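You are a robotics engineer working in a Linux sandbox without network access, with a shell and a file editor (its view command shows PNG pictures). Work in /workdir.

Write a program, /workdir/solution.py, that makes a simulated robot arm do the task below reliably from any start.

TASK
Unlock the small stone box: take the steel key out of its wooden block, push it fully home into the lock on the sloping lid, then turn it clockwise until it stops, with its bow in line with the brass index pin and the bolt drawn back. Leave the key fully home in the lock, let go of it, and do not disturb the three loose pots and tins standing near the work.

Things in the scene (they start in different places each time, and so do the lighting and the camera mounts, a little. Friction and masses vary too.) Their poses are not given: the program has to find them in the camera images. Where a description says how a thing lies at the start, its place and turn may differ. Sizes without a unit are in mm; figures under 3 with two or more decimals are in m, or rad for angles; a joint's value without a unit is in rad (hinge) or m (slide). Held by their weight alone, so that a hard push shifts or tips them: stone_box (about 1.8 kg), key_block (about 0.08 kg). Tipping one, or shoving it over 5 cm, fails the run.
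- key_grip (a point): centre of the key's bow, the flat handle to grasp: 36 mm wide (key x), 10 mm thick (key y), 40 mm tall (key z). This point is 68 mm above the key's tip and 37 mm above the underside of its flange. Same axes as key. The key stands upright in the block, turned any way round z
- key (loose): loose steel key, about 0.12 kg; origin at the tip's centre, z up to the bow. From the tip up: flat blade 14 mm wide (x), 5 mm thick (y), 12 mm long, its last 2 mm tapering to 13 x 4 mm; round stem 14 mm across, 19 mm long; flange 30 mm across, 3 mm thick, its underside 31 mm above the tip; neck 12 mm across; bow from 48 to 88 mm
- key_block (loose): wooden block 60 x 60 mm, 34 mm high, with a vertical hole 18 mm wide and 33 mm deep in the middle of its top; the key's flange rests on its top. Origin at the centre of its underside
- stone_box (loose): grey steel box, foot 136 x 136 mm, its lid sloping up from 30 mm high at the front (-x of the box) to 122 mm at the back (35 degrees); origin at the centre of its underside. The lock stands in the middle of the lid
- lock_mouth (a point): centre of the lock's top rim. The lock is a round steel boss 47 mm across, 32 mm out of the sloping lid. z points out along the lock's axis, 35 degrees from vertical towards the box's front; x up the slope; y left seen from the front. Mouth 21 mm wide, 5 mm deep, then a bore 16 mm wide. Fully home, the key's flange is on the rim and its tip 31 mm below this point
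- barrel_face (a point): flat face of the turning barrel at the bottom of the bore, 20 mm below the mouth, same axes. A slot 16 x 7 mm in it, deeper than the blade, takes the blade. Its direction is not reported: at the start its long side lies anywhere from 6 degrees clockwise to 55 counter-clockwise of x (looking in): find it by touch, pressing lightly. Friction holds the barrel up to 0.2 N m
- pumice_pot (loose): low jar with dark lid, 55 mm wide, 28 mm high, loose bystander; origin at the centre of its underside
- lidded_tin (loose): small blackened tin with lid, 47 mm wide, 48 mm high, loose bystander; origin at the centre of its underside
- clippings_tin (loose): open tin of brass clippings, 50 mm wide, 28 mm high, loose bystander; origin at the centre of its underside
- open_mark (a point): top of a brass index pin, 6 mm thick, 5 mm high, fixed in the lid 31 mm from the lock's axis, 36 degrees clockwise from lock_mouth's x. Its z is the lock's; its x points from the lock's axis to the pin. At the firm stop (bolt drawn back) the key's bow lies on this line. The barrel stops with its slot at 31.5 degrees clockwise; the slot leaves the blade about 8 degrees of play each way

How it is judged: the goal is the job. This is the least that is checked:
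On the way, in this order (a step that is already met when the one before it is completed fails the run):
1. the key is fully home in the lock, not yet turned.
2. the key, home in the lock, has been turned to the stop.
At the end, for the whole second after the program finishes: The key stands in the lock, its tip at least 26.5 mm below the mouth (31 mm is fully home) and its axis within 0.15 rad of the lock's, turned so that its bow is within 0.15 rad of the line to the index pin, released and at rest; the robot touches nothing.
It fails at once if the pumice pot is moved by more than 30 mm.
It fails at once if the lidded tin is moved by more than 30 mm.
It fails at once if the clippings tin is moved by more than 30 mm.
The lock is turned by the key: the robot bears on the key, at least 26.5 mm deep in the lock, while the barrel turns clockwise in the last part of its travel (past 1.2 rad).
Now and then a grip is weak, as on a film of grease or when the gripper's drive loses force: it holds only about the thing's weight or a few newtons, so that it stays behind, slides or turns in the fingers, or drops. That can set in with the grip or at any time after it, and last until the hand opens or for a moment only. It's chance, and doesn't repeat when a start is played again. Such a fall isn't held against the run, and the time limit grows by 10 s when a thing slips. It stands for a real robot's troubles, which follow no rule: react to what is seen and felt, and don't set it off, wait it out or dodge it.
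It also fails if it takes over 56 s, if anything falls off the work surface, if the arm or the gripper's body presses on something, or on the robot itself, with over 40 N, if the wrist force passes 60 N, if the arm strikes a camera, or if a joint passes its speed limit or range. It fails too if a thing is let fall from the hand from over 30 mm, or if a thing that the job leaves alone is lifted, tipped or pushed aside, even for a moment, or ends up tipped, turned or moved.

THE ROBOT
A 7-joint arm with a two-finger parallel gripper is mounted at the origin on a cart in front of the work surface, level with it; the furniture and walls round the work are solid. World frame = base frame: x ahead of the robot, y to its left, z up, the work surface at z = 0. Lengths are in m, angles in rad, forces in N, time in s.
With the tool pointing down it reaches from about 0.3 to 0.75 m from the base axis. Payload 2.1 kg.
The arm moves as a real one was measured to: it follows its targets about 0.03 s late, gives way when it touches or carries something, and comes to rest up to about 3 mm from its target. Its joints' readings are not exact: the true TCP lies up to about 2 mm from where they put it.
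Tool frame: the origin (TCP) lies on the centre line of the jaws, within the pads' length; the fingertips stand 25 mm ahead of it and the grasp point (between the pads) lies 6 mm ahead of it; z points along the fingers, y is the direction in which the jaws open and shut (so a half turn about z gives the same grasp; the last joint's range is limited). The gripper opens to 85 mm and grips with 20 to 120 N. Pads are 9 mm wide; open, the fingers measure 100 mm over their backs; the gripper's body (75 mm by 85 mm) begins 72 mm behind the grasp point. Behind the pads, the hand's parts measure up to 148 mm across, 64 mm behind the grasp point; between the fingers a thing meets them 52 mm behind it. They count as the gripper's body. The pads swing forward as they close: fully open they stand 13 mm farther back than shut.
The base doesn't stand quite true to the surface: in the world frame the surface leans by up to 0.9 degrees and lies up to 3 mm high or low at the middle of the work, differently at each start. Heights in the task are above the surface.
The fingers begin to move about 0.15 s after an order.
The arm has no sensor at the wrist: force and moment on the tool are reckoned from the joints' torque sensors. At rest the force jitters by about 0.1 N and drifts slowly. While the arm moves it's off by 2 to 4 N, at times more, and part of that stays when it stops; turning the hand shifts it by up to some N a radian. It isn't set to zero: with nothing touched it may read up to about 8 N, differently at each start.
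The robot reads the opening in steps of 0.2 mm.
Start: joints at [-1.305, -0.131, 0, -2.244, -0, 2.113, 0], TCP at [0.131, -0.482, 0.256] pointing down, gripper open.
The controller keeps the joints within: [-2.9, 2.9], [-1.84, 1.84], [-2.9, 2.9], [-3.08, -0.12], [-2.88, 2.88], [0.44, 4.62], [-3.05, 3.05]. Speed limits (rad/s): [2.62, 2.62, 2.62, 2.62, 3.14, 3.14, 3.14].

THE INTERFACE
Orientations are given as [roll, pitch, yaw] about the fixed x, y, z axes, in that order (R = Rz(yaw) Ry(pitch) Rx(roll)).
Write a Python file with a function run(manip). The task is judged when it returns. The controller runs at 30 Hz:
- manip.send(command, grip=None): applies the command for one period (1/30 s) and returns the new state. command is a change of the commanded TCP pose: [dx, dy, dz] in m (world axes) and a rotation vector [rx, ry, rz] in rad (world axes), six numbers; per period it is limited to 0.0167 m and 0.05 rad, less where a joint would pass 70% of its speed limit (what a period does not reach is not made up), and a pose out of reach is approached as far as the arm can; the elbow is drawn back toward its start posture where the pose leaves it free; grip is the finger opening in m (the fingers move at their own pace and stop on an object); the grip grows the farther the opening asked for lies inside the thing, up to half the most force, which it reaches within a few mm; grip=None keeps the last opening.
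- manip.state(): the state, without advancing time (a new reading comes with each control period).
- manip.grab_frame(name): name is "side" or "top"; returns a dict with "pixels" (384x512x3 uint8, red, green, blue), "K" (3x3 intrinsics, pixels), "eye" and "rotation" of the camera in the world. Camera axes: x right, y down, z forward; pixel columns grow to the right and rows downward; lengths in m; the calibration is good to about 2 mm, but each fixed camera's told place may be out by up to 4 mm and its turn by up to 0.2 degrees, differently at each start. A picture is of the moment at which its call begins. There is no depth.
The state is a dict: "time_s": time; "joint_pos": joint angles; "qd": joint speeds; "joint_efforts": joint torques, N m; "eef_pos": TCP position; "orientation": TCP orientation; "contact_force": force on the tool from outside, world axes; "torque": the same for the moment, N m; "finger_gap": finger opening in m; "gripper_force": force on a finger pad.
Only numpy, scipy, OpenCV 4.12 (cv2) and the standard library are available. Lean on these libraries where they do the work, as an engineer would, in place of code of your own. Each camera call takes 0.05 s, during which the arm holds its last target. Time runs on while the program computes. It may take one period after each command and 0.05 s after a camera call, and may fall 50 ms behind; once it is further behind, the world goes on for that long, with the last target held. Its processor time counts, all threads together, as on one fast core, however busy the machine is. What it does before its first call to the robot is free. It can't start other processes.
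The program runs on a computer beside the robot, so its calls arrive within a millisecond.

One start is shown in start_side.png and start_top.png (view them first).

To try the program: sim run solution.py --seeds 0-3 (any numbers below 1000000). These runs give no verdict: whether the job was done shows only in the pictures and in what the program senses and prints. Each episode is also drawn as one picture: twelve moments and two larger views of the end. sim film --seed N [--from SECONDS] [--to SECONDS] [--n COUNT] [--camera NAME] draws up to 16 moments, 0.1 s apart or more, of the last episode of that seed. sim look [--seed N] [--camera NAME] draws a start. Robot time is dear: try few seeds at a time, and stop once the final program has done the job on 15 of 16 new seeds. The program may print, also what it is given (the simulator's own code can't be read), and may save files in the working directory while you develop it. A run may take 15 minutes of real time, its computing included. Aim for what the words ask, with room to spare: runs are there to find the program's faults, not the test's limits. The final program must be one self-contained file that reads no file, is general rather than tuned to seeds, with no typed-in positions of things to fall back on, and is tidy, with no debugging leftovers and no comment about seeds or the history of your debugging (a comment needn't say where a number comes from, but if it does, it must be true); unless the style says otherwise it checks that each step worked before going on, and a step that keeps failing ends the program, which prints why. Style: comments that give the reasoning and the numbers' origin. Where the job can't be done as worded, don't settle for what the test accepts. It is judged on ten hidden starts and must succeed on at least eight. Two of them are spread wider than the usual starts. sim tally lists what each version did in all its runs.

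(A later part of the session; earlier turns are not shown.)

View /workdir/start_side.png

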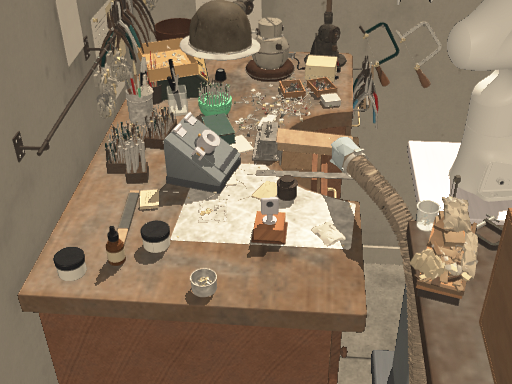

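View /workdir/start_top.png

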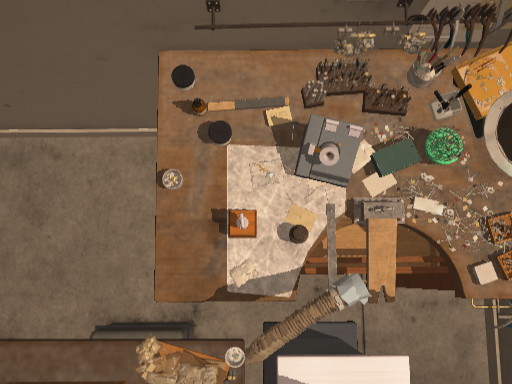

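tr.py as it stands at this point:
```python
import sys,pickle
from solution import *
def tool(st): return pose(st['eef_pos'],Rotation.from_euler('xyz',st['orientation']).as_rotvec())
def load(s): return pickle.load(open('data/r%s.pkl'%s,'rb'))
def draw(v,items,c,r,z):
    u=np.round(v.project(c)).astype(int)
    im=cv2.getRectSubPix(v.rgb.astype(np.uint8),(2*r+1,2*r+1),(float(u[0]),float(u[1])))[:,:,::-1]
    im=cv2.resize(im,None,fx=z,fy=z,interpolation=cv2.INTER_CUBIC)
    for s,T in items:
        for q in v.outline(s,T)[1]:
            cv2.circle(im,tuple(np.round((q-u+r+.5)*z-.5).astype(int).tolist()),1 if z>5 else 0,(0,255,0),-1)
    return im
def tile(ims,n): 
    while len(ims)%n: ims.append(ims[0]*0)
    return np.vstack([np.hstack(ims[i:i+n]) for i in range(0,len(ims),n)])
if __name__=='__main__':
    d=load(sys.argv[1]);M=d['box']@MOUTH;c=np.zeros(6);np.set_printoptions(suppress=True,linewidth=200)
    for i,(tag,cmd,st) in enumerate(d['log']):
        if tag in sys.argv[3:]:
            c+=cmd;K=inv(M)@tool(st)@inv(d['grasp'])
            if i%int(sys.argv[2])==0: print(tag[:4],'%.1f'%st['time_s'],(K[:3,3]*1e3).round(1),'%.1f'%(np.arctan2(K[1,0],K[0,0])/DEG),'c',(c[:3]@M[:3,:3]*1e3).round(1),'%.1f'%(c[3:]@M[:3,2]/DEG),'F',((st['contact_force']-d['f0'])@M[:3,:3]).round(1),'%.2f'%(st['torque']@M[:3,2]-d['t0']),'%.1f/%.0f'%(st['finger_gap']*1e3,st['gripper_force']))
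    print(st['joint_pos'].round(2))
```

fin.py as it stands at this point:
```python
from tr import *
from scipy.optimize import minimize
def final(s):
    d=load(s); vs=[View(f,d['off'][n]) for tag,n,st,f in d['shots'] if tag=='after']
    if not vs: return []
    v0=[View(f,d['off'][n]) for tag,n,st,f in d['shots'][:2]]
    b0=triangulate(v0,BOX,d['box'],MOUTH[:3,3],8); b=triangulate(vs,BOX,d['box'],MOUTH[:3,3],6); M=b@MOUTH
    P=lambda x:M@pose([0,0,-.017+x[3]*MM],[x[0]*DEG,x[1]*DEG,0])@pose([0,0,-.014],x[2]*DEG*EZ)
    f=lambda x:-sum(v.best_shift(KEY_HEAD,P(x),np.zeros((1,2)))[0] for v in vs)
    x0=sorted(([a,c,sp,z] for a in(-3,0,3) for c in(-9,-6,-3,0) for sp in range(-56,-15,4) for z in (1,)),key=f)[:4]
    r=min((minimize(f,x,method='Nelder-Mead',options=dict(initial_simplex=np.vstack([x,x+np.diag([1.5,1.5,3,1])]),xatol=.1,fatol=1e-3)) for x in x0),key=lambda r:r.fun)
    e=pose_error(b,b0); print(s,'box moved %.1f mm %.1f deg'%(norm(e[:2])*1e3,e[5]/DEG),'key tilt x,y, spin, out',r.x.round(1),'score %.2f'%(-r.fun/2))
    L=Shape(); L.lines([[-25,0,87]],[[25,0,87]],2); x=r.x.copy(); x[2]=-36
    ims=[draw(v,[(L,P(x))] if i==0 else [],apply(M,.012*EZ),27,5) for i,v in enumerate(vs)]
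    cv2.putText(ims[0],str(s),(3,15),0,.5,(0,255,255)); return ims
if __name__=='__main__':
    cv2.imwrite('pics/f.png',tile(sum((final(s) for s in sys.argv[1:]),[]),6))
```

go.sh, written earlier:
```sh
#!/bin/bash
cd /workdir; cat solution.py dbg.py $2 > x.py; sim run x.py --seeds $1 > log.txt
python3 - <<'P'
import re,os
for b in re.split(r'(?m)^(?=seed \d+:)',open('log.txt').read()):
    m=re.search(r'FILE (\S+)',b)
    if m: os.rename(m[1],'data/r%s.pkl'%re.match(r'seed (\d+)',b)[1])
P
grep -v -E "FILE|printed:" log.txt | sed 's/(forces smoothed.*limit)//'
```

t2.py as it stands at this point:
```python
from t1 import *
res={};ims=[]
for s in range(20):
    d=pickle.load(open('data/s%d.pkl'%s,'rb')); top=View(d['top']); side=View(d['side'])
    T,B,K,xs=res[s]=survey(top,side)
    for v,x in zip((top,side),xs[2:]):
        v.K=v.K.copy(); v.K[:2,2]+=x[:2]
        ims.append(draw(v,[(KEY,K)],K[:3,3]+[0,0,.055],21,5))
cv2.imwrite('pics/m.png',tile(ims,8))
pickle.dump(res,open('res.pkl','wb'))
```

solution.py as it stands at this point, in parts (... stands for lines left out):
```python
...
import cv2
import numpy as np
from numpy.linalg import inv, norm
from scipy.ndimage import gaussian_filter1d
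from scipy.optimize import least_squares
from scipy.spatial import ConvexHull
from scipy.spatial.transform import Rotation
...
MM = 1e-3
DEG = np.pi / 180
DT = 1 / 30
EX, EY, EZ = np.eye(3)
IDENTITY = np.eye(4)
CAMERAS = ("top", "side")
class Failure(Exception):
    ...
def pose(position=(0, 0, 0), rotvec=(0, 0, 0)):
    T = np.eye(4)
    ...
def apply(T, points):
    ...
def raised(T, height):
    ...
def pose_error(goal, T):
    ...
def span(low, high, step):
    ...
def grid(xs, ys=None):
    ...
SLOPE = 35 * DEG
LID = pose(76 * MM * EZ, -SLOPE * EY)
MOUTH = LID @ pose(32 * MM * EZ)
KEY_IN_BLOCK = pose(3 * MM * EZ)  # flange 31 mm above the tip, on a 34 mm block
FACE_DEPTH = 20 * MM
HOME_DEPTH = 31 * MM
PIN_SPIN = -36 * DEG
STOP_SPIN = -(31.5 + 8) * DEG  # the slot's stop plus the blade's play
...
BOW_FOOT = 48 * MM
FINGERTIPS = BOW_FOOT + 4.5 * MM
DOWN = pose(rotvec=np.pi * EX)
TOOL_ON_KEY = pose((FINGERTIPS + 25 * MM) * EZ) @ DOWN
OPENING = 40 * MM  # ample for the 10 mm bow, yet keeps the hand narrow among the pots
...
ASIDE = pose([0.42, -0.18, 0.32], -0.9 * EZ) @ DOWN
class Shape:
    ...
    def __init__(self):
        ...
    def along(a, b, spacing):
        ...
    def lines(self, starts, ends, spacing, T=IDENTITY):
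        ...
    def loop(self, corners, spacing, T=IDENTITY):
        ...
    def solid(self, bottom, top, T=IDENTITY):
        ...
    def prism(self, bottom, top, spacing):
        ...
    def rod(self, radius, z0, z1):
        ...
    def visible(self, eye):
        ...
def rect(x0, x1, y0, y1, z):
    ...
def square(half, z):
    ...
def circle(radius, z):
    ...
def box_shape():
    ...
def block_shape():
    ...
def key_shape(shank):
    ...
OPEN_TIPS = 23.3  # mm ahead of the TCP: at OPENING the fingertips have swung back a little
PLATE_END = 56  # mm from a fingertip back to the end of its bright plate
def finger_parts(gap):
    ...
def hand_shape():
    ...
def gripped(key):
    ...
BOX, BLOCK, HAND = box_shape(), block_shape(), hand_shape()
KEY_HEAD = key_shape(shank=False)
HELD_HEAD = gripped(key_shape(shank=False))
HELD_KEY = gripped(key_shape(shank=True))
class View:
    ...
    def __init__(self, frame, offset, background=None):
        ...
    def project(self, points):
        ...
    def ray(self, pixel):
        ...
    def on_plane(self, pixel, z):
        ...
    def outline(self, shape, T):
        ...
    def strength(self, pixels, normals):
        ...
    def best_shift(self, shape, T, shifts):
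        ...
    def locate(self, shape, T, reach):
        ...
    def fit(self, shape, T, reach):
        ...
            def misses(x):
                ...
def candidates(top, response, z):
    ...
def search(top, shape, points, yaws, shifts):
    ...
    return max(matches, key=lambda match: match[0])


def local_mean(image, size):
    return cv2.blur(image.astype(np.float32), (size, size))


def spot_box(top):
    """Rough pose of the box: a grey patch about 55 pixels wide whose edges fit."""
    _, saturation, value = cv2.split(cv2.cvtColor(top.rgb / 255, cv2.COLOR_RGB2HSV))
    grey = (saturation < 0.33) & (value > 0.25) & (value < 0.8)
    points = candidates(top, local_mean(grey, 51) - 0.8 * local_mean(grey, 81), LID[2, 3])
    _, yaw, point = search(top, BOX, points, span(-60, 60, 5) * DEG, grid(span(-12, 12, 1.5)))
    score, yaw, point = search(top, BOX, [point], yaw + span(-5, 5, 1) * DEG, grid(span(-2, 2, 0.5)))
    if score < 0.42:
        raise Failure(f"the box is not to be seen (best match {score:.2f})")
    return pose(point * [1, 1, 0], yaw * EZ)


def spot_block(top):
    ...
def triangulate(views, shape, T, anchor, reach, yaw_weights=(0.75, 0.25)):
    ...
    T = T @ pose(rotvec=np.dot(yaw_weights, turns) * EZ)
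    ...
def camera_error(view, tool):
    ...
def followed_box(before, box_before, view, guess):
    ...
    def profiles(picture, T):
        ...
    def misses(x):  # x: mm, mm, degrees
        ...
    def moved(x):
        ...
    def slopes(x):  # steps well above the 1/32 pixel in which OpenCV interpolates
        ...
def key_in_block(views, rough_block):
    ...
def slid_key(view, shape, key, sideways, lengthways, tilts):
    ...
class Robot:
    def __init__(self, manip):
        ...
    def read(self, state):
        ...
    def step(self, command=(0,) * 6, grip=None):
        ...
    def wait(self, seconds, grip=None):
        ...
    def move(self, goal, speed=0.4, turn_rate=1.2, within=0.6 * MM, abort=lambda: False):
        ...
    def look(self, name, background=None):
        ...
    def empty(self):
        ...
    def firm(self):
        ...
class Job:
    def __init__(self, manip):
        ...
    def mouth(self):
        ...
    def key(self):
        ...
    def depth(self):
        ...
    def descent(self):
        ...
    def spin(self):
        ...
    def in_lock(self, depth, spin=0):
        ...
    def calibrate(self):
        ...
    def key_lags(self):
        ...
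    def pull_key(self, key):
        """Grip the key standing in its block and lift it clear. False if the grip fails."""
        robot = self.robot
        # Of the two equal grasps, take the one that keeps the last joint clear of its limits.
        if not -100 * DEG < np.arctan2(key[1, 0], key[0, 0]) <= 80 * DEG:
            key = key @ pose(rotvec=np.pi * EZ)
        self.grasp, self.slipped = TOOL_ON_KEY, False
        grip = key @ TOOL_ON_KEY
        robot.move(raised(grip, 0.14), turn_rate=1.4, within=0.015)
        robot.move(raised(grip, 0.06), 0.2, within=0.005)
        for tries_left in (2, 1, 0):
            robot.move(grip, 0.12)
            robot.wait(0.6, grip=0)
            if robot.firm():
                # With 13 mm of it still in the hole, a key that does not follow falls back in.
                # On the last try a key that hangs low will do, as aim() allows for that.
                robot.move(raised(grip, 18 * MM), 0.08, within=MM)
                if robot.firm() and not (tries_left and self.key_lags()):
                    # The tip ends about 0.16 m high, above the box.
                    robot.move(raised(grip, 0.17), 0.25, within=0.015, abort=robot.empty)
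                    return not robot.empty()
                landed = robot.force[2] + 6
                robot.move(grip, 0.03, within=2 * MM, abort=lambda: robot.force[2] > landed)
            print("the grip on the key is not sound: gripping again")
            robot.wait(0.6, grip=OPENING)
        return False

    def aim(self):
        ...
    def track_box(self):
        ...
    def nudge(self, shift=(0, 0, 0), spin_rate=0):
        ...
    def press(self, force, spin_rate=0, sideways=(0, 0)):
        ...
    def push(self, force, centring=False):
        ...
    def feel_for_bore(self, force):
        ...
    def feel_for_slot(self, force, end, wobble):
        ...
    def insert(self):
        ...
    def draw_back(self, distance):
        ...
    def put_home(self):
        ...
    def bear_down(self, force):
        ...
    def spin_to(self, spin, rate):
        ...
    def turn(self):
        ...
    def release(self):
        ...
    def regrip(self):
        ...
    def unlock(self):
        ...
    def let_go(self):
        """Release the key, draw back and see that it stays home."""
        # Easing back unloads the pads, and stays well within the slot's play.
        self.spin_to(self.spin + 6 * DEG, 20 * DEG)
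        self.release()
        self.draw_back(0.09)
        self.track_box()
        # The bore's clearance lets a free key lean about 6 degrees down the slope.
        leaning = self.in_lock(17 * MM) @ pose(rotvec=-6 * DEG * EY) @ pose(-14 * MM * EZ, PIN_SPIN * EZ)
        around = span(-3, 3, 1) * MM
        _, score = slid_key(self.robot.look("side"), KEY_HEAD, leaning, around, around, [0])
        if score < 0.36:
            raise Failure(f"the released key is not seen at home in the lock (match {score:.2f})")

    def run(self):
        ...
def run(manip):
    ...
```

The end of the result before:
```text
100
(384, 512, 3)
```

```bash
cd /workdir; python3 - <<'E'
t=open('solution.py').read()
def sub(a,b,new):
    global t
    i=t.index(a); j=t.index(b,i) if b else len(t); t=t[:i]+new+t[j:]
def rep(a,b):
    global t
    assert a in t,a; t=t.replace(a,b)
sub("def spot_box","    score, yaw, point = search(top, BOX, [point]",'''def edge_response(top, shape, z, yaws):
    """For each pixel, how well the edges fit a shape whose middle, at height z, lies there.

    Edge directions are compared as doubled angles, so that it does not matter which side is
    lighter. Blurring them allows for the perspective changing across the bench.
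    """
    def doubled(x, y):
        return np.stack([x * x - y * y, 2 * x * y], axis=-1)

    gx, gy = top.gradients[0]
    edges = doubled(gx, gy).sum(axis=2) / ((gx * gx + gy * gy).sum(axis=2, keepdims=True) + 15 ** 2)
    edges = cv2.copyMakeBorder(cv2.GaussianBlur(edges, (0, 0), 1.2), *[60] * 4, cv2.BORDER_CONSTANT)
    middle = top.on_plane(top.K[:2, 2], z)  # the templates are drawn as if in mid-picture
    responses = []
    for yaw in yaws:
        _, pixels, normals = top.outline(shape, pose(middle * [1, 1, 0], yaw * EZ))
        columns, rows = np.round(pixels - top.project(middle) + 60).astype(int).T
        template = np.zeros((121, 121, 2), np.float32)
        template[rows, columns] = doubled(*normals.T)
        responses.append(cv2.matchTemplate(edges, template, cv2.TM_CCORR))
    return np.max(responses, axis=0)


def spot_box(top):
    """Rough pose of the box, by edges alone: in dim light the bench's paper is just as grey."""
    yaws = span(-60, 60, 5) * DEG  # the lock has to face the arm, more or less
    points = candidates(top, edge_response(top, BOX, LID[2, 3], yaws), LID[2, 3])
    _, yaw, point = search(top, BOX, points, yaws, grid(span(-9, 9, 1.5)))
''')
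rep('slid_key(self.robot.look("side"), KEY_HEAD, leaning, around, around, [0])','slid_key(view, KEY_HEAD, leaning, around, around, [0])')
rep("        around = span(-3, 3, 1) * MM\n",'        view, around = self.robot.look("side", self.start_views[1]), span(-4, 4, 1) * MM\n')
open('solution.py','w').write(t)
E
cat > t12.py <<'E'
from tr import *
import solution as S,glob,time
from multiprocessing import Pool
fr=[pickle.load(open(f,'rb'))['top'] for f in sorted(glob.glob('data/s*.pkl'))]
nom={k:np.mean([f[k] for f in fr],0) for k in('K','eye','rotation')}
fr+=[load(s)['shots'][0][3] for s in [*range(100,108),*range(200,216)]]+[dict(nom,pixels=cv2.imread(f)[...,::-1].copy()) for f in sorted(glob.glob('looks/*'))]
L=[];_c=S.candidates;_s=S.search
def c(top,r,z):
    r0=r.copy();p=_c(top,r,z);L.append(([r0[tuple(np.round(top.project(q)).astype(int)[::-1])] for q in p],p));return p
def s(*a):
    r=_s(*a);L.append(r);return r
S.candidates=c;S.search=s
def one(i):
    L.clear(); v=View(fr[i],np.zeros(2)); t=time.process_time()
    try: b=spot_box(v);k=spot_block(v)
    except Failure as e: print(i,e); return None
    ks=max(v.best_shift(KEY_HEAD,k@KEY_IN_BLOCK@pose(rotvec=y*EZ),grid(span(-1.5,1.5,.5)))[0] for y in span(0,175,5)*DEG)
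    return [L[0][0][1]/L[0][0][0],norm(L[0][1][0]-L[2][2])*1e3,L[2][0],L[3][0][1]/L[3][0][0],norm(L[3][1][0]-L[4][2])*1e3,L[4][0],ks,*b[:2,3],L[2][1]/DEG,*k[:2,3],norm((b-k)[:2,3]),time.process_time()-t]
np.set_printoptions(suppress=True,linewidth=200,precision=2)
R=np.array([r for r in Pool(4).map(one,range(len(fr))) if r]); print(len(R),len(fr)); print(np.percentile(R,[0,5,50,95,100],axis=0)); print((R[:,1]>15).sum(),(R[:,4]>12).sum())
for s in [*range(100,108),*range(200,205),206,*range(208,216)]:
    d=load(s); o=d['off']['side']; bg=View(d['shots'][1][3],o); f=[x for x in d['shots'] if x[0]=='let_go'][-1][3]; e=[x for x in d['shots'] if x[0]=='calibrate'][-1][3]
    P=d['box']@MOUTH@pose(-.017*EZ)@pose(rotvec=-6 * DEG * EY) @ pose(-14 * MM * EZ, PIN_SPIN * EZ);a=span(-4,4,1)*MM
    print('%.2f/%.2f'%tuple(slid_key(View(x,o,bg),KEY_HEAD,P,a,a,[0])[1] for x in(f,e)),end=' ')
E
OMP_NUM_THREADS=1 python3 t12.py
```

```text
144 144
[[  0.3    0.     0.44   0.32   0.     0.48   0.46   0.47   0.02 -17.     0.32   0.16   0.13   0.7 ]
 [  0.36   0.     0.51   0.42   0.     0.52   0.53   0.49   0.03 -15.     0.36   0.19   0.14   0.72]
 [  0.46   1.2    0.6    0.54   2.38   0.61   0.6    0.59   0.14   5.     0.45   0.28   0.21   0.75]
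 [  0.64   3.42   0.65   0.7    3.41   0.7    0.67   0.64   0.24  23.85   0.57   0.39   0.33   0.8 ]
 [  0.71   6.12   0.68   0.8    3.49   0.72   0.68   0.66   0.26  26.     0.63   0.42   0.4    0.82]]
0 0
0.39/0.15 0.53/0.12 0.38/0.12 0.42/0.20 0.33/0.06 0.44/0.18 0.47/0.10 0.39/0.16 0.40/0.24 0.40/0.25 0.39/0.16 0.30/0.14 0.28/0.25 0.33/0.08 0.39/0.25 0.32/0.09 0.42/0.04 0.28/0.08 0.45/0.14 0.37/0.19 0.40/0.15 0.36/0.06
```

```bash
cd /workdir; python3 - <<'E'
t=open('solution.py').read()
def rep(a,b):
    global t
    assert a in t,a; t=t.replace(a,b)
rep("score < 0.42","score < 0.35");rep("score < 0.36","score < 0.22")
rep("        robot.move(raised(grip, 0.14), turn_rate=1.4, within=0.015)\n","""        # Overhead, the key's tip is higher than the box. The arm reaches less far up there.
        overhead = raised(grip, 0.16)
        overhead[:2, 3] *= min(1, 0.72 / norm(grip[:2, 3]))
        robot.move(overhead, turn_rate=1.4, within=0.015)
""")
rep("""                    # The tip ends about 0.16 m high, above the box.
                    robot.move(raised(grip, 0.17), 0.25, within=0.015, abort=robot.empty)
""","""                    for via in (raised(grip, 0.07), overhead):
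                        robot.move(via, 0.25, within=0.015, abort=robot.empty)
""")
open('solution.py','w').write(t)
E
md5sum solution.py; ./go.sh 300-315 > full.txt; grep -v -E "drawn|fit 0|off \{|calibrate|pull_key|insert ->|aim ->|slid 0|let_go|^        \(|inhand" full.txt|cut -c1-120; python3 fin.py $(seq 300 315)
```

View /workdir/pics/f.png

```text
def4b5a30f7b2ffba2b5dad72cf0298e  solution.py
seed 300: ran (26.05 s, 1.33 s of it while the program computed)
  peaks : {'wrist_N': 9.53, 'joint_speed': 0.77}
    17.3 push -> None | key [  0.1   0.4 -29.6][ 0.1 -0.1  0. ] F [-0.5 -1.2  3.9] gap 8.2/63
    20.3 turn -> True | key [ -0.6   2.2 -29.3][  1.3   0.7 -51.7] F [ 2.3 -1.4  5. ] gap 8.2/63
    unlocked
    END 23.1
seed 301: ran (25.51 s, 1.27 s of it while the program computed)
  peaks : {'wrist_N': 12.11, 'joint_speed': 0.71}
    16.9 push -> None | key [  1.5  -1.  -33. ][-0.  -0.3  0. ] F [-1.1  1.   5.7] gap 8.2/61
    20.1 turn -> True | key [ -0.8   0.6 -31.8][  1.2   0.2 -53.9] F [1.7 2.1 4.2] gap 8.2/62
    unlocked
    END 22.9
seed 302: ran (31.67 s, 1.38 s of it while the program computed)
  peaks : {'wrist_N': 10.21, 'joint_speed': 0.72}
    16.2 push -> None | key [ 0.7 -0.2 -6.4][-0.  -0.2 -0. ] F [1.  0.4 4.3] gap 8.4/50
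    17.8 feel_for_bore -> True | key [-2.3  1.5 -6.8][ 0.1  0.1 -0.1] F [1.5 0.8 1.4] gap 8.4/50
    19.2 push -> None | key [ -1.4   0.3 -21.4][-0.  -0.2 -0. ] F [1.  0.2 5. ] gap 8.4/50
    20.8 feel_for_slot -> True | key [ -2.1  -0.  -24.5][ 0.1  0.  31.2] F [0.7 0.2 1.4] gap 8.4/50
    21.9 push -> None | key [ -2.   -0.3 -32.4][-0.  -0.  31.4] F [-0.8  0.3  3.8] gap 8.4/51
    26.1 turn -> True | key [ -1.2   3.  -32.4][  1.    0.4 -56.2] F [4.4 0.9 2.9] gap 8.7/55
    unlocked
    END 28.9
seed 303: ran (29.82 s, 1.31 s of it while the program computed)
  peaks : {'wrist_N': 9.58, 'joint_speed': 0.77}
    16.5 push -> None | key [ -0.7   0.4 -19.7][0.1 0.  0. ] F [-1.5 -1.5  4. ] gap 8.2/60
    18.3 feel_for_slot -> True | key [ -0.9  -0.4 -23.2][ 0.1  0.1 36.3] F [-2.9 -0.5  2. ] gap 8.2/60
    19.8 push -> None | key [ -0.8  -0.4 -27.6][ 0.2  0.1 36.7] F [-3.2 -0.3  4. ] gap 8.2/60
    24.0 turn -> True | key [ -0.8   1.4 -30.9][  1.1   0.4 -54.2] F [ 5.2 -4.6  6.2] gap 8.2/63
    unlocked
    END 26.8
seed 304: ran (28.08 s, 1.27 s of it while the program computed)
  peaks : {'wrist_N': 9.54, 'joint_speed': 0.77}
    16.6 push -> None | key [  0.4   0.4 -19.2][ 0.3 -0.  -0. ] F [0.  1.  3.3] gap 8.2/62
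    17.7 feel_for_slot -> True | key [  0.3  -0.2 -22.8][ 0.2 -0.  21.5] F [ 1.3  1.3 -0. ] gap 8.2/61
    18.6 push -> None | key [  0.7  -0.  -30.3][ 0.3 -0.1 21.8] F [1.3 0.9 4.5] gap 8.2/62
    22.4 turn -> True | key [  1.3   2.5 -30.1][  1.7   0.6 -53.9] F [0.8 3.  4.4] gap 8.2/64
    unlocked
    END 25.2
seed 305: ran (30.07 s, 1.3 s of it while the program computed)
  peaks : {'wrist_N': 8.85, 'joint_speed': 0.77}
    18.1 push -> None | key [ -0.5  -0.2 -20.8][-0.2  0.1  0. ] F [0.2 1.2 3.8] gap 8.4/58
    19.7 feel_for_slot -> True | key [ -0.5  -0.6 -24.5][-0.1  0.  31.1] F [0.2 1.8 1.1] gap 8.4/58
    20.8 push -> None | key [ -0.4  -0.4 -32.1][ 0.  -0.  31.5] F [-0.8  1.3  4.3] gap 8.4/58
    24.6 turn -> True | key [ -0.6   1.9 -32.1][  1.4   0.7 -51.5] F [5.3 1.4 5.2] gap 8.2/58
    unlocked
    END 27.3
seed 306: ran (26.01 s, 1.24 s of it while the program computed)
  peaks : {'wrist_N': 8.01, 'joint_speed': 0.7}
    15.8 push -> None | key [  0.1   0.5 -21.3][ 0.2 -0.1  0. ] F [-1.1 -0.1  3.5] gap 8.2/60
    16.5 feel_for_slot -> True | key [ -0.1   0.9 -25.2][ 0.2 -0.  14.4] F [ 0.3 -0.5 -0.2] gap 8.2/60
    17.3 push -> None | key [  0.2   0.8 -32.1][ 0.3 -0.1 14.5] F [-0.4 -0.2  4.1] gap 8.2/60
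    20.7 turn -> True | key [ -1.1   2.5 -32.1][  1.2   0.5 -51.8] F [4.6 1.8 4.8] gap 8.2/62
    unlocked
    END 23.4
seed 307: ran (29.81 s, 1.26 s of it while the program computed)
  peaks : {'wrist_N': 10.34, 'joint_speed': 0.59}
    the grip on the key is not sound: gripping again
    18.9 push -> None | key [ -0.6   0.4 -20.4][ 0.2  0.  -0. ] F [0.4 1.5 4.2] gap 8.2/60
    20.0 feel_for_slot -> True | key [ -1.1  -0.4 -24. ][ 0.6  0.1 21.6] F [ 0.1  0.3 -0.4] gap 8.2/60
    20.7 push -> None | key [ -0.6  -0.7 -31.3][ 0.5 -0.1 21.8] F [-1.1  0.9  4.6] gap 8.2/60
    24.5 turn -> True | key [ -1.5   1.4 -31.1][  1.6   0.8 -53.2] F [4.2 3.3 5.4] gap 8.2/62
    unlocked
    END 27.2
seed 308: ran (32.4 s, 1.28 s of it while the program computed)
  peaks : {'wrist_N': 9.94, 'joint_speed': 0.75}
    the grip on the key is not sound: gripping again
    the grip on the key is not sound: gripping again
    23.7 push -> None | key [ -0.4  -0.4 -31.8][-0.1  0.1 -0. ] F [-0.3 -0.9  3.6] gap 8.2/61
    26.9 turn -> True | key [ -1.4   0.6 -31.7][  0.9   0.7 -53.8] F [ 2.  -0.3  5.2] gap 8.2/63
    unlocked
    END 29.7
seed 309: ran (29.02 s, 1.25 s of it while the program computed)
  peaks : {'wrist_N': 9.88, 'joint_speed': 0.79}
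    19.0 push -> None | key [ -0.2  -0.  -25.2][-0. -0. -0.] F [0.6 1.6 2.2] gap 8.2/61
    19.4 feel_for_slot -> True | key [ -0.3  -0.1 -28.6][ 0.  -0.   5.9] F [-0.1  0.9  0.8] gap 8.2/61
    19.9 push -> None | key [ -0.1   0.  -31.6][ 0.  -0.1  6.2] F [-1.2  0.8  4.3] gap 8.2/61
    23.4 turn -> True | key [ -0.9   1.5 -31.6][  1.2   0.6 -55.8] F [-0.9  3.   7.1] gap 8.2/65
    unlocked
    END 26.2
seed 310: ran (27.26 s, 1.31 s of it while the program computed)
  peaks : {'wrist_N': 9.75, 'joint_speed': 0.78}
    16.6 push -> None | key [  0.4   0.2 -19.6][ 0.  -0.1  0. ] F [ 0.4 -0.8  3.6] gap 8.2/61
    17.2 feel_for_slot -> True | key [ -0.3   0.5 -22.9][ 0.1 -0.  12. ] F [ 0.3 -0.   0.4] gap 8.2/60
    18.1 push -> None | key [  0.2   0.7 -30.6][ 0.1 -0.1 12.3] F [-0.9  0.   4.2] gap 8.2/61
    21.6 turn -> True | key [  0.2   1.3 -30.4][  1.    0.5 -53.7] F [ 5.7 -0.5  4.6] gap 8.2/61
    unlocked
    END 24.3
seed 311: ran (28.67 s, 1.28 s of it while the program computed)
  peaks : {'wrist_N': 10.08, 'joint_speed': 0.72}
    17.1 push -> None | key [ -0.4   0.6 -18.9][-0. -0.  0.] F [-1.1 -0.   4.3] gap 8.2/59
    18.7 feel_for_slot -> True | key [  1.5   1.5 -23.7][ 0.2 -0.2 28.6] F [-1.3 -1.5  1.2] gap 8.2/59
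    19.6 push -> None | key [  2.1   1.3 -30.6][ 0.2 -0.2 28.9] F [-1.6 -1.6  5.8] gap 8.2/59
    23.1 turn -> True | key [  0.    2.6 -29.3][  0.9   0.2 -50.4] F [ 2.9 -0.6  3.3] gap 8.2/58
    unlocked
    END 25.9
seed 312: ran (27.2 s, 1.23 s of it while the program computed)
  peaks : {'wrist_N': 6.42, 'joint_speed': 0.76}
    15.5 push -> None | key [ -0.7  -0.1 -19.1][-0.1 -0.1  0. ] F [-2.  -3.4  3.6] gap 7.9/66
    16.5 feel_for_slot -> True | key [ -0.9  -0.4 -22.5][-0.1 -0.  15.1] F [-0.8 -3.3  2.7] gap 7.9/65
    18.0 push -> None | key [ -0.9  -0.4 -26.8][-0.1  0.  15.5] F [-0.  -3.3  4.1] gap 7.9/66
    21.4 turn -> True | key [ -1.1   1.1 -30. ][  0.8   0.4 -52.2] F [2.5 1.7 4.4] gap 7.9/67
    unlocked
    END 24.2
seed 313: ran (28.48 s, 1.33 s of it while the program computed)
  peaks : {'wrist_N': 9.73, 'joint_speed': 0.78}
    15.3 push -> None | key [ 0.3  0.2 -5.5][ 0.1 -0.  -0. ] F [-1.2 -0.7  3.5] gap 8.2/61
    16.9 feel_for_bore -> True | key [-1.9 -0.1 -6.6][-0.1 -0.1  0. ] F [-0.4  0.2 -0.6] gap 8.2/60
    18.1 push -> None | key [ -2.   -0.5 -21.1][ 0.1 -0.  -0. ] F [ 0.  -0.6  3.9] gap 8.2/61
    18.6 feel_for_slot -> True | key [ -2.2  -0.4 -24.8][ 0.2 -0.   6.5] F [-0.2 -0.2  0.7] gap 8.2/60
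    19.7 push -> None | key [ -1.8  -0.3 -31.7][ 0.2 -0.1  6.8] F [ 0.  -1.   4.9] gap 8.2/61
    22.9 turn -> True | key [ -1.7   1.5 -31.7][  1.2   0.5 -52.4] F [ 2.5 -0.3  6.3] gap 8.2/62
    unlocked
    END 25.6
seed 314: ran (27.69 s, 1.27 s of it while the program computed)
  peaks : {'wrist_N': 10.79, 'joint_speed': 0.78}
    18.7 push -> None | key [ -0.1  -0.3 -31.8][-0.2 -0.   0. ] F [-1.2  0.1  4.2] gap 7.9/66
    22.1 turn -> True | key [ -0.6   0.6 -31.8][  1.3   0.7 -55.4] F [-0.1 -0.2  6. ] gap 7.9/68
    unlocked
    END 24.9
seed 315: ran (29.43 s, 1.32 s of it while the program computed)
  peaks : {'wrist_N': 9.89, 'joint_speed': 0.65}
    16.1 push -> None | key [ 0.3 -0.3 -6.1][-0.  -0.1 -0. ] F [-0.6  1.4  4.6] gap 8.2/60
    18.6 feel_for_bore -> True | key [-2.5  1.1 -6.9][-0.  -0.   0.1] F [0.3 1.1 0.5] gap 8.2/60
    20.8 push -> None | key [ -2.9   0.  -32.5][-0.  -0.1 -0. ] F [0.6 1.4 4.9] gap 8.2/61
    24.0 turn -> True | key [ -3.1   2.3 -32.1][  1.    0.6 -53.4] F [3.5 0.1 3.5] gap 8.2/62
    unlocked
    END 26.8
16 run
300 box moved 3.1 mm -2.5 deg key tilt x,y, spin, out [ -1.7  -7.9 -36.4  -0.4] score 0.38
301 box moved 6.8 mm -1.8 deg key tilt x,y, spin, out [ -1.2  -4.2 -29.6   0.9] score 0.43
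302 box moved 1.5 mm -2.0 deg key tilt x,y, spin, out [ -0.   -4.4 -34.5  -1. ] score 0.47
303 box moved 1.7 mm -1.8 deg key tilt x,y, spin, out [ -1.6  -5.8 -34.5  -0.6] score 0.39
304 box moved 3.1 mm -2.8 deg key tilt x,y, spin, out [ -1.5  -5.  -34.    1.1] score 0.43
305 box moved 3.1 mm -2.8 deg key tilt x,y, spin, out [ -1.2  -7.5 -37.7  -0.3] score 0.45
306 box moved 4.1 mm -2.2 deg key tilt x,y, spin, out [ -0.9  -4.4 -36.5   0.8] score 0.44
307 box moved 3.8 mm -2.7 deg key tilt x,y, spin, out [  0.5  -6.1 -33.4  -3.3] score 0.50
308 box moved 3.9 mm -2.3 deg key tilt x,y, spin, out [ -1.9  -8.1 -35.   -0. ] score 0.43
309 box moved 2.7 mm -1.8 deg key tilt x,y, spin, out [ -1.6  -5.4 -34.9   1.7] score 0.39
310 box moved 3.1 mm -2.0 deg key tilt x,y, spin, out [ -1.5  -5.4 -33.8  -1.3] score 0.46
311 box moved 6.7 mm -1.8 deg key tilt x,y, spin, out [ -1.9  -8.9 -33.2   1.2] score 0.31
312 box moved 1.2 mm -1.4 deg key tilt x,y, spin, out [ -1.6  -6.  -34.9  -0.1] score 0.50
313 box moved 2.8 mm -1.8 deg key tilt x,y, spin, out [ -2.   -7.8 -37.8   0.3] score 0.44
314 box moved 3.9 mm -2.8 deg key tilt x,y, spin, out [ -1.   -8.7 -32.6  -0.4] score 0.43
315 box moved 3.4 mm -2.3 deg key tilt x,y, spin, out [ -1.5  -5.9 -33.2  -0.2] score 0.44
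```

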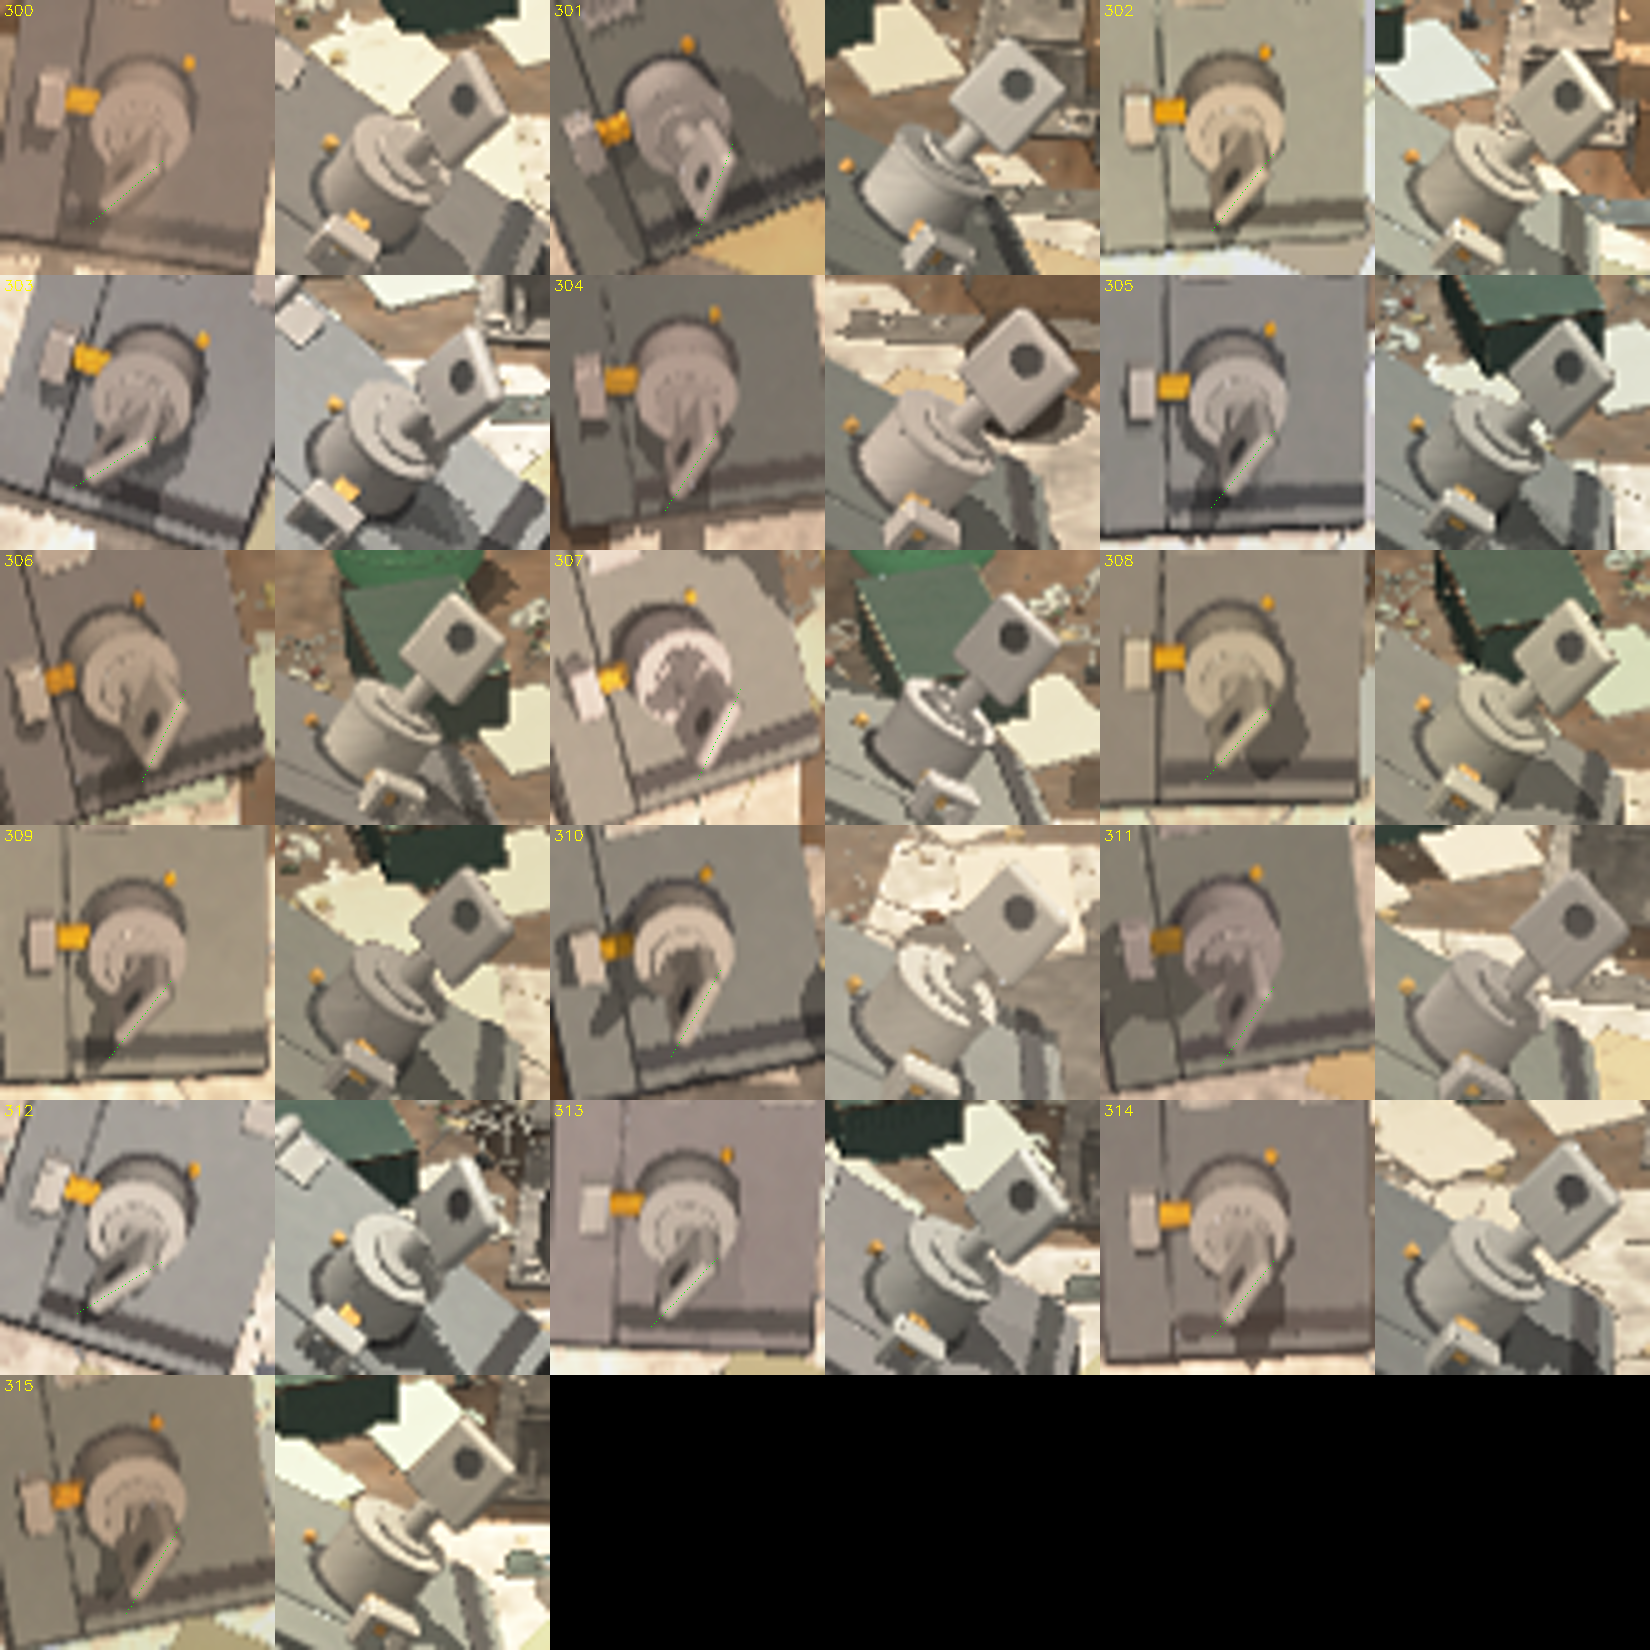

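```bash
cd /workdir; for s in 307 308; do sed -n "/^seed $s:/,/aim ->/p" full.txt | grep slid; done; python3 - <<'E'
from tr import *
for s in range(300,316):
    d=load(s); z=[x[2]['eef_pos'][2] for x in d['shots'] if x[0]=='turn']; print(s,'%.1f'%((z[0]-z[-1])*1e3/.82),end=' | ')
print(); ims=[]
for s in (307,308):
    d=load(s); print([round(x[2]['gripper_force']) for x in d['log'] if x[0]=='pull_key' and x[2]['finger_gap']<.012][::3])
    for tag,n,st,f in d['shots']:
        if tag=='pull_key': ims.append(draw(View(f,d['off'][n]),[(HELD_HEAD,tool(st)@inv(TOOL_ON_KEY))],apply(tool(st),.03*EZ),28,7))
cv2.imwrite('pics/m.png',tile(ims,4))
E
sim run solution.py --seeds 316; md5sum solution.py; sim tally | tail -8
```

View /workdir/pics/m.png

```text
        fit 0.57 fit 0.52 fit 0.53 fit 0.53 slid 0.58(0.0 1.0 -0) slid 0.34(1.0 -5.0 -0)
300 1.1 | 301 -0.2 | 302 0.2 | 303 0.4 | 304 1.0 | 305 0.9 | 306 0.9 | 307 1.3 | 308 0.8 | 309 1.4 | 310 -0.0 | 311 0.2 | 312 0.0 | 313 0.7 | 314 1.7 | 315 0.2 | 
[27, 58, 62, 7, 4, 4, 3, 4, 4, 4, 5, 5, 4, 4, 4, 4, 20, 60, 60, 60, 60, 60, 60, 60, 60, 60, 60, 60, 60, 60, 60, 60]
[25, 59, 58, 58, 58, 60, 18, 65, 65, 65, 65, 65, 65, 65, 66, 66, 60, 61, 61, 7, 4, 4, 3, 4, 4, 5, 5, 5, 4, 4, 4, 4, 60, 61, 61, 61, 61, 61, 61, 61, 61, 61, 61, 61, 61, 61, 61, 61]
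seed 316: ran (26.42 s, 1.11 s of it while the program computed)
  peaks (forces smoothed over 0.04 s; joint_speed as a share of its limit): {'wrist_N': 9.61, 'joint_speed': 0.76}
  printed:
    unlocked
seed 316 drawn, picture: /workdir/pics/film_91_316.png
1 run
def4b5a30f7b2ffba2b5dad72cf0298e  solution.py
version 9, x.py: 8 runs, on seeds 5-12; peak wrist force 12 N, highest fall 0 mm, largest shift of a thing to be left alone 1 mm
version 10, x.py: 1 runs, on seeds 13; peak wrist force 10 N, highest fall 0 mm, largest shift of a thing to be left alone 1 mm
version 11, x.py: 1 runs, on seeds 14; peak wrist force 10 N, highest fall 0 mm, largest shift of a thing to be left alone 0 mm
version 12, x.py: 8 runs, on seeds 100-107; peak wrist force 14 N, highest fall 0 mm, largest shift of a thing to be left alone 1 mm
version 13, x.py: 1 runs, on seeds 103; peak wrist force 10 N, highest fall 0 mm, largest shift of a thing to be left alone 0 mm
version 14, x.py: 16 runs, on seeds 200-215; peak wrist force 12 N, highest fall 0 mm, largest shift of a thing to be left alone 0 mm
version 15, x.py: 16 runs, on seeds 300-315; peak wrist force 12 N, highest fall 0 mm, largest shift of a thing to be left alone 1 mm
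version 16, solution.py as it stands: 1 runs, on seeds 316; peak wrist force 10 N, highest fall 0 mm, largest shift of a thing to be left alone 1 mm
```

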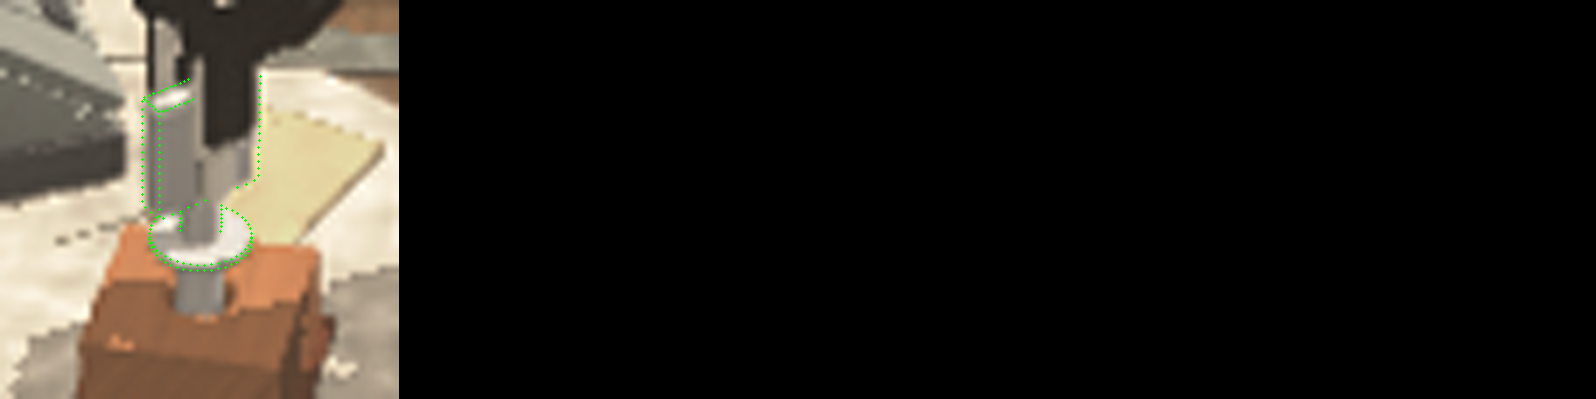

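View /workdir/pics/film_91_316.png

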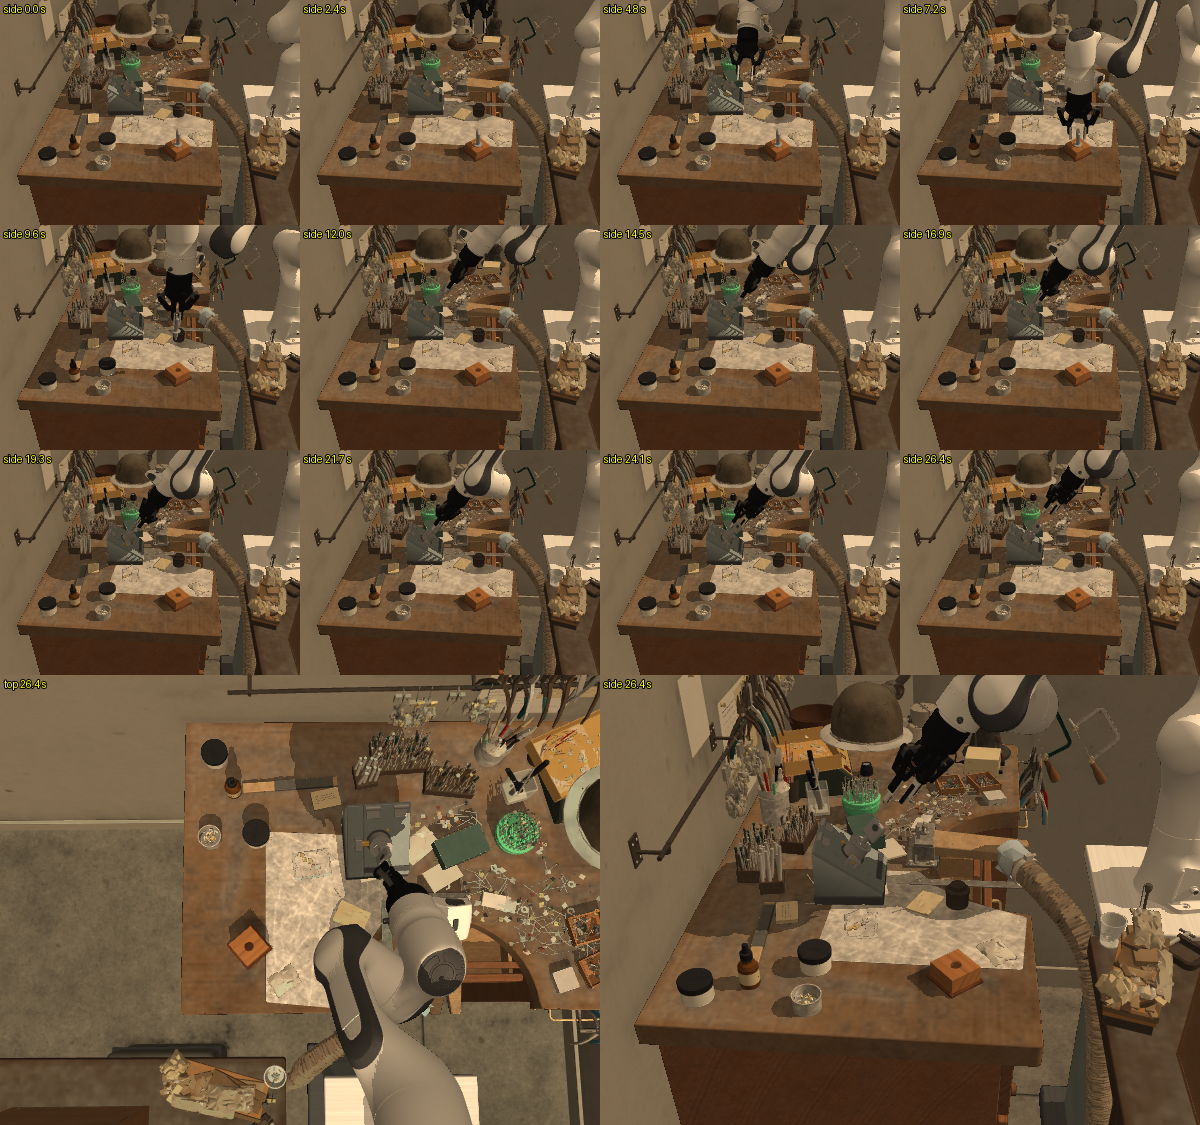

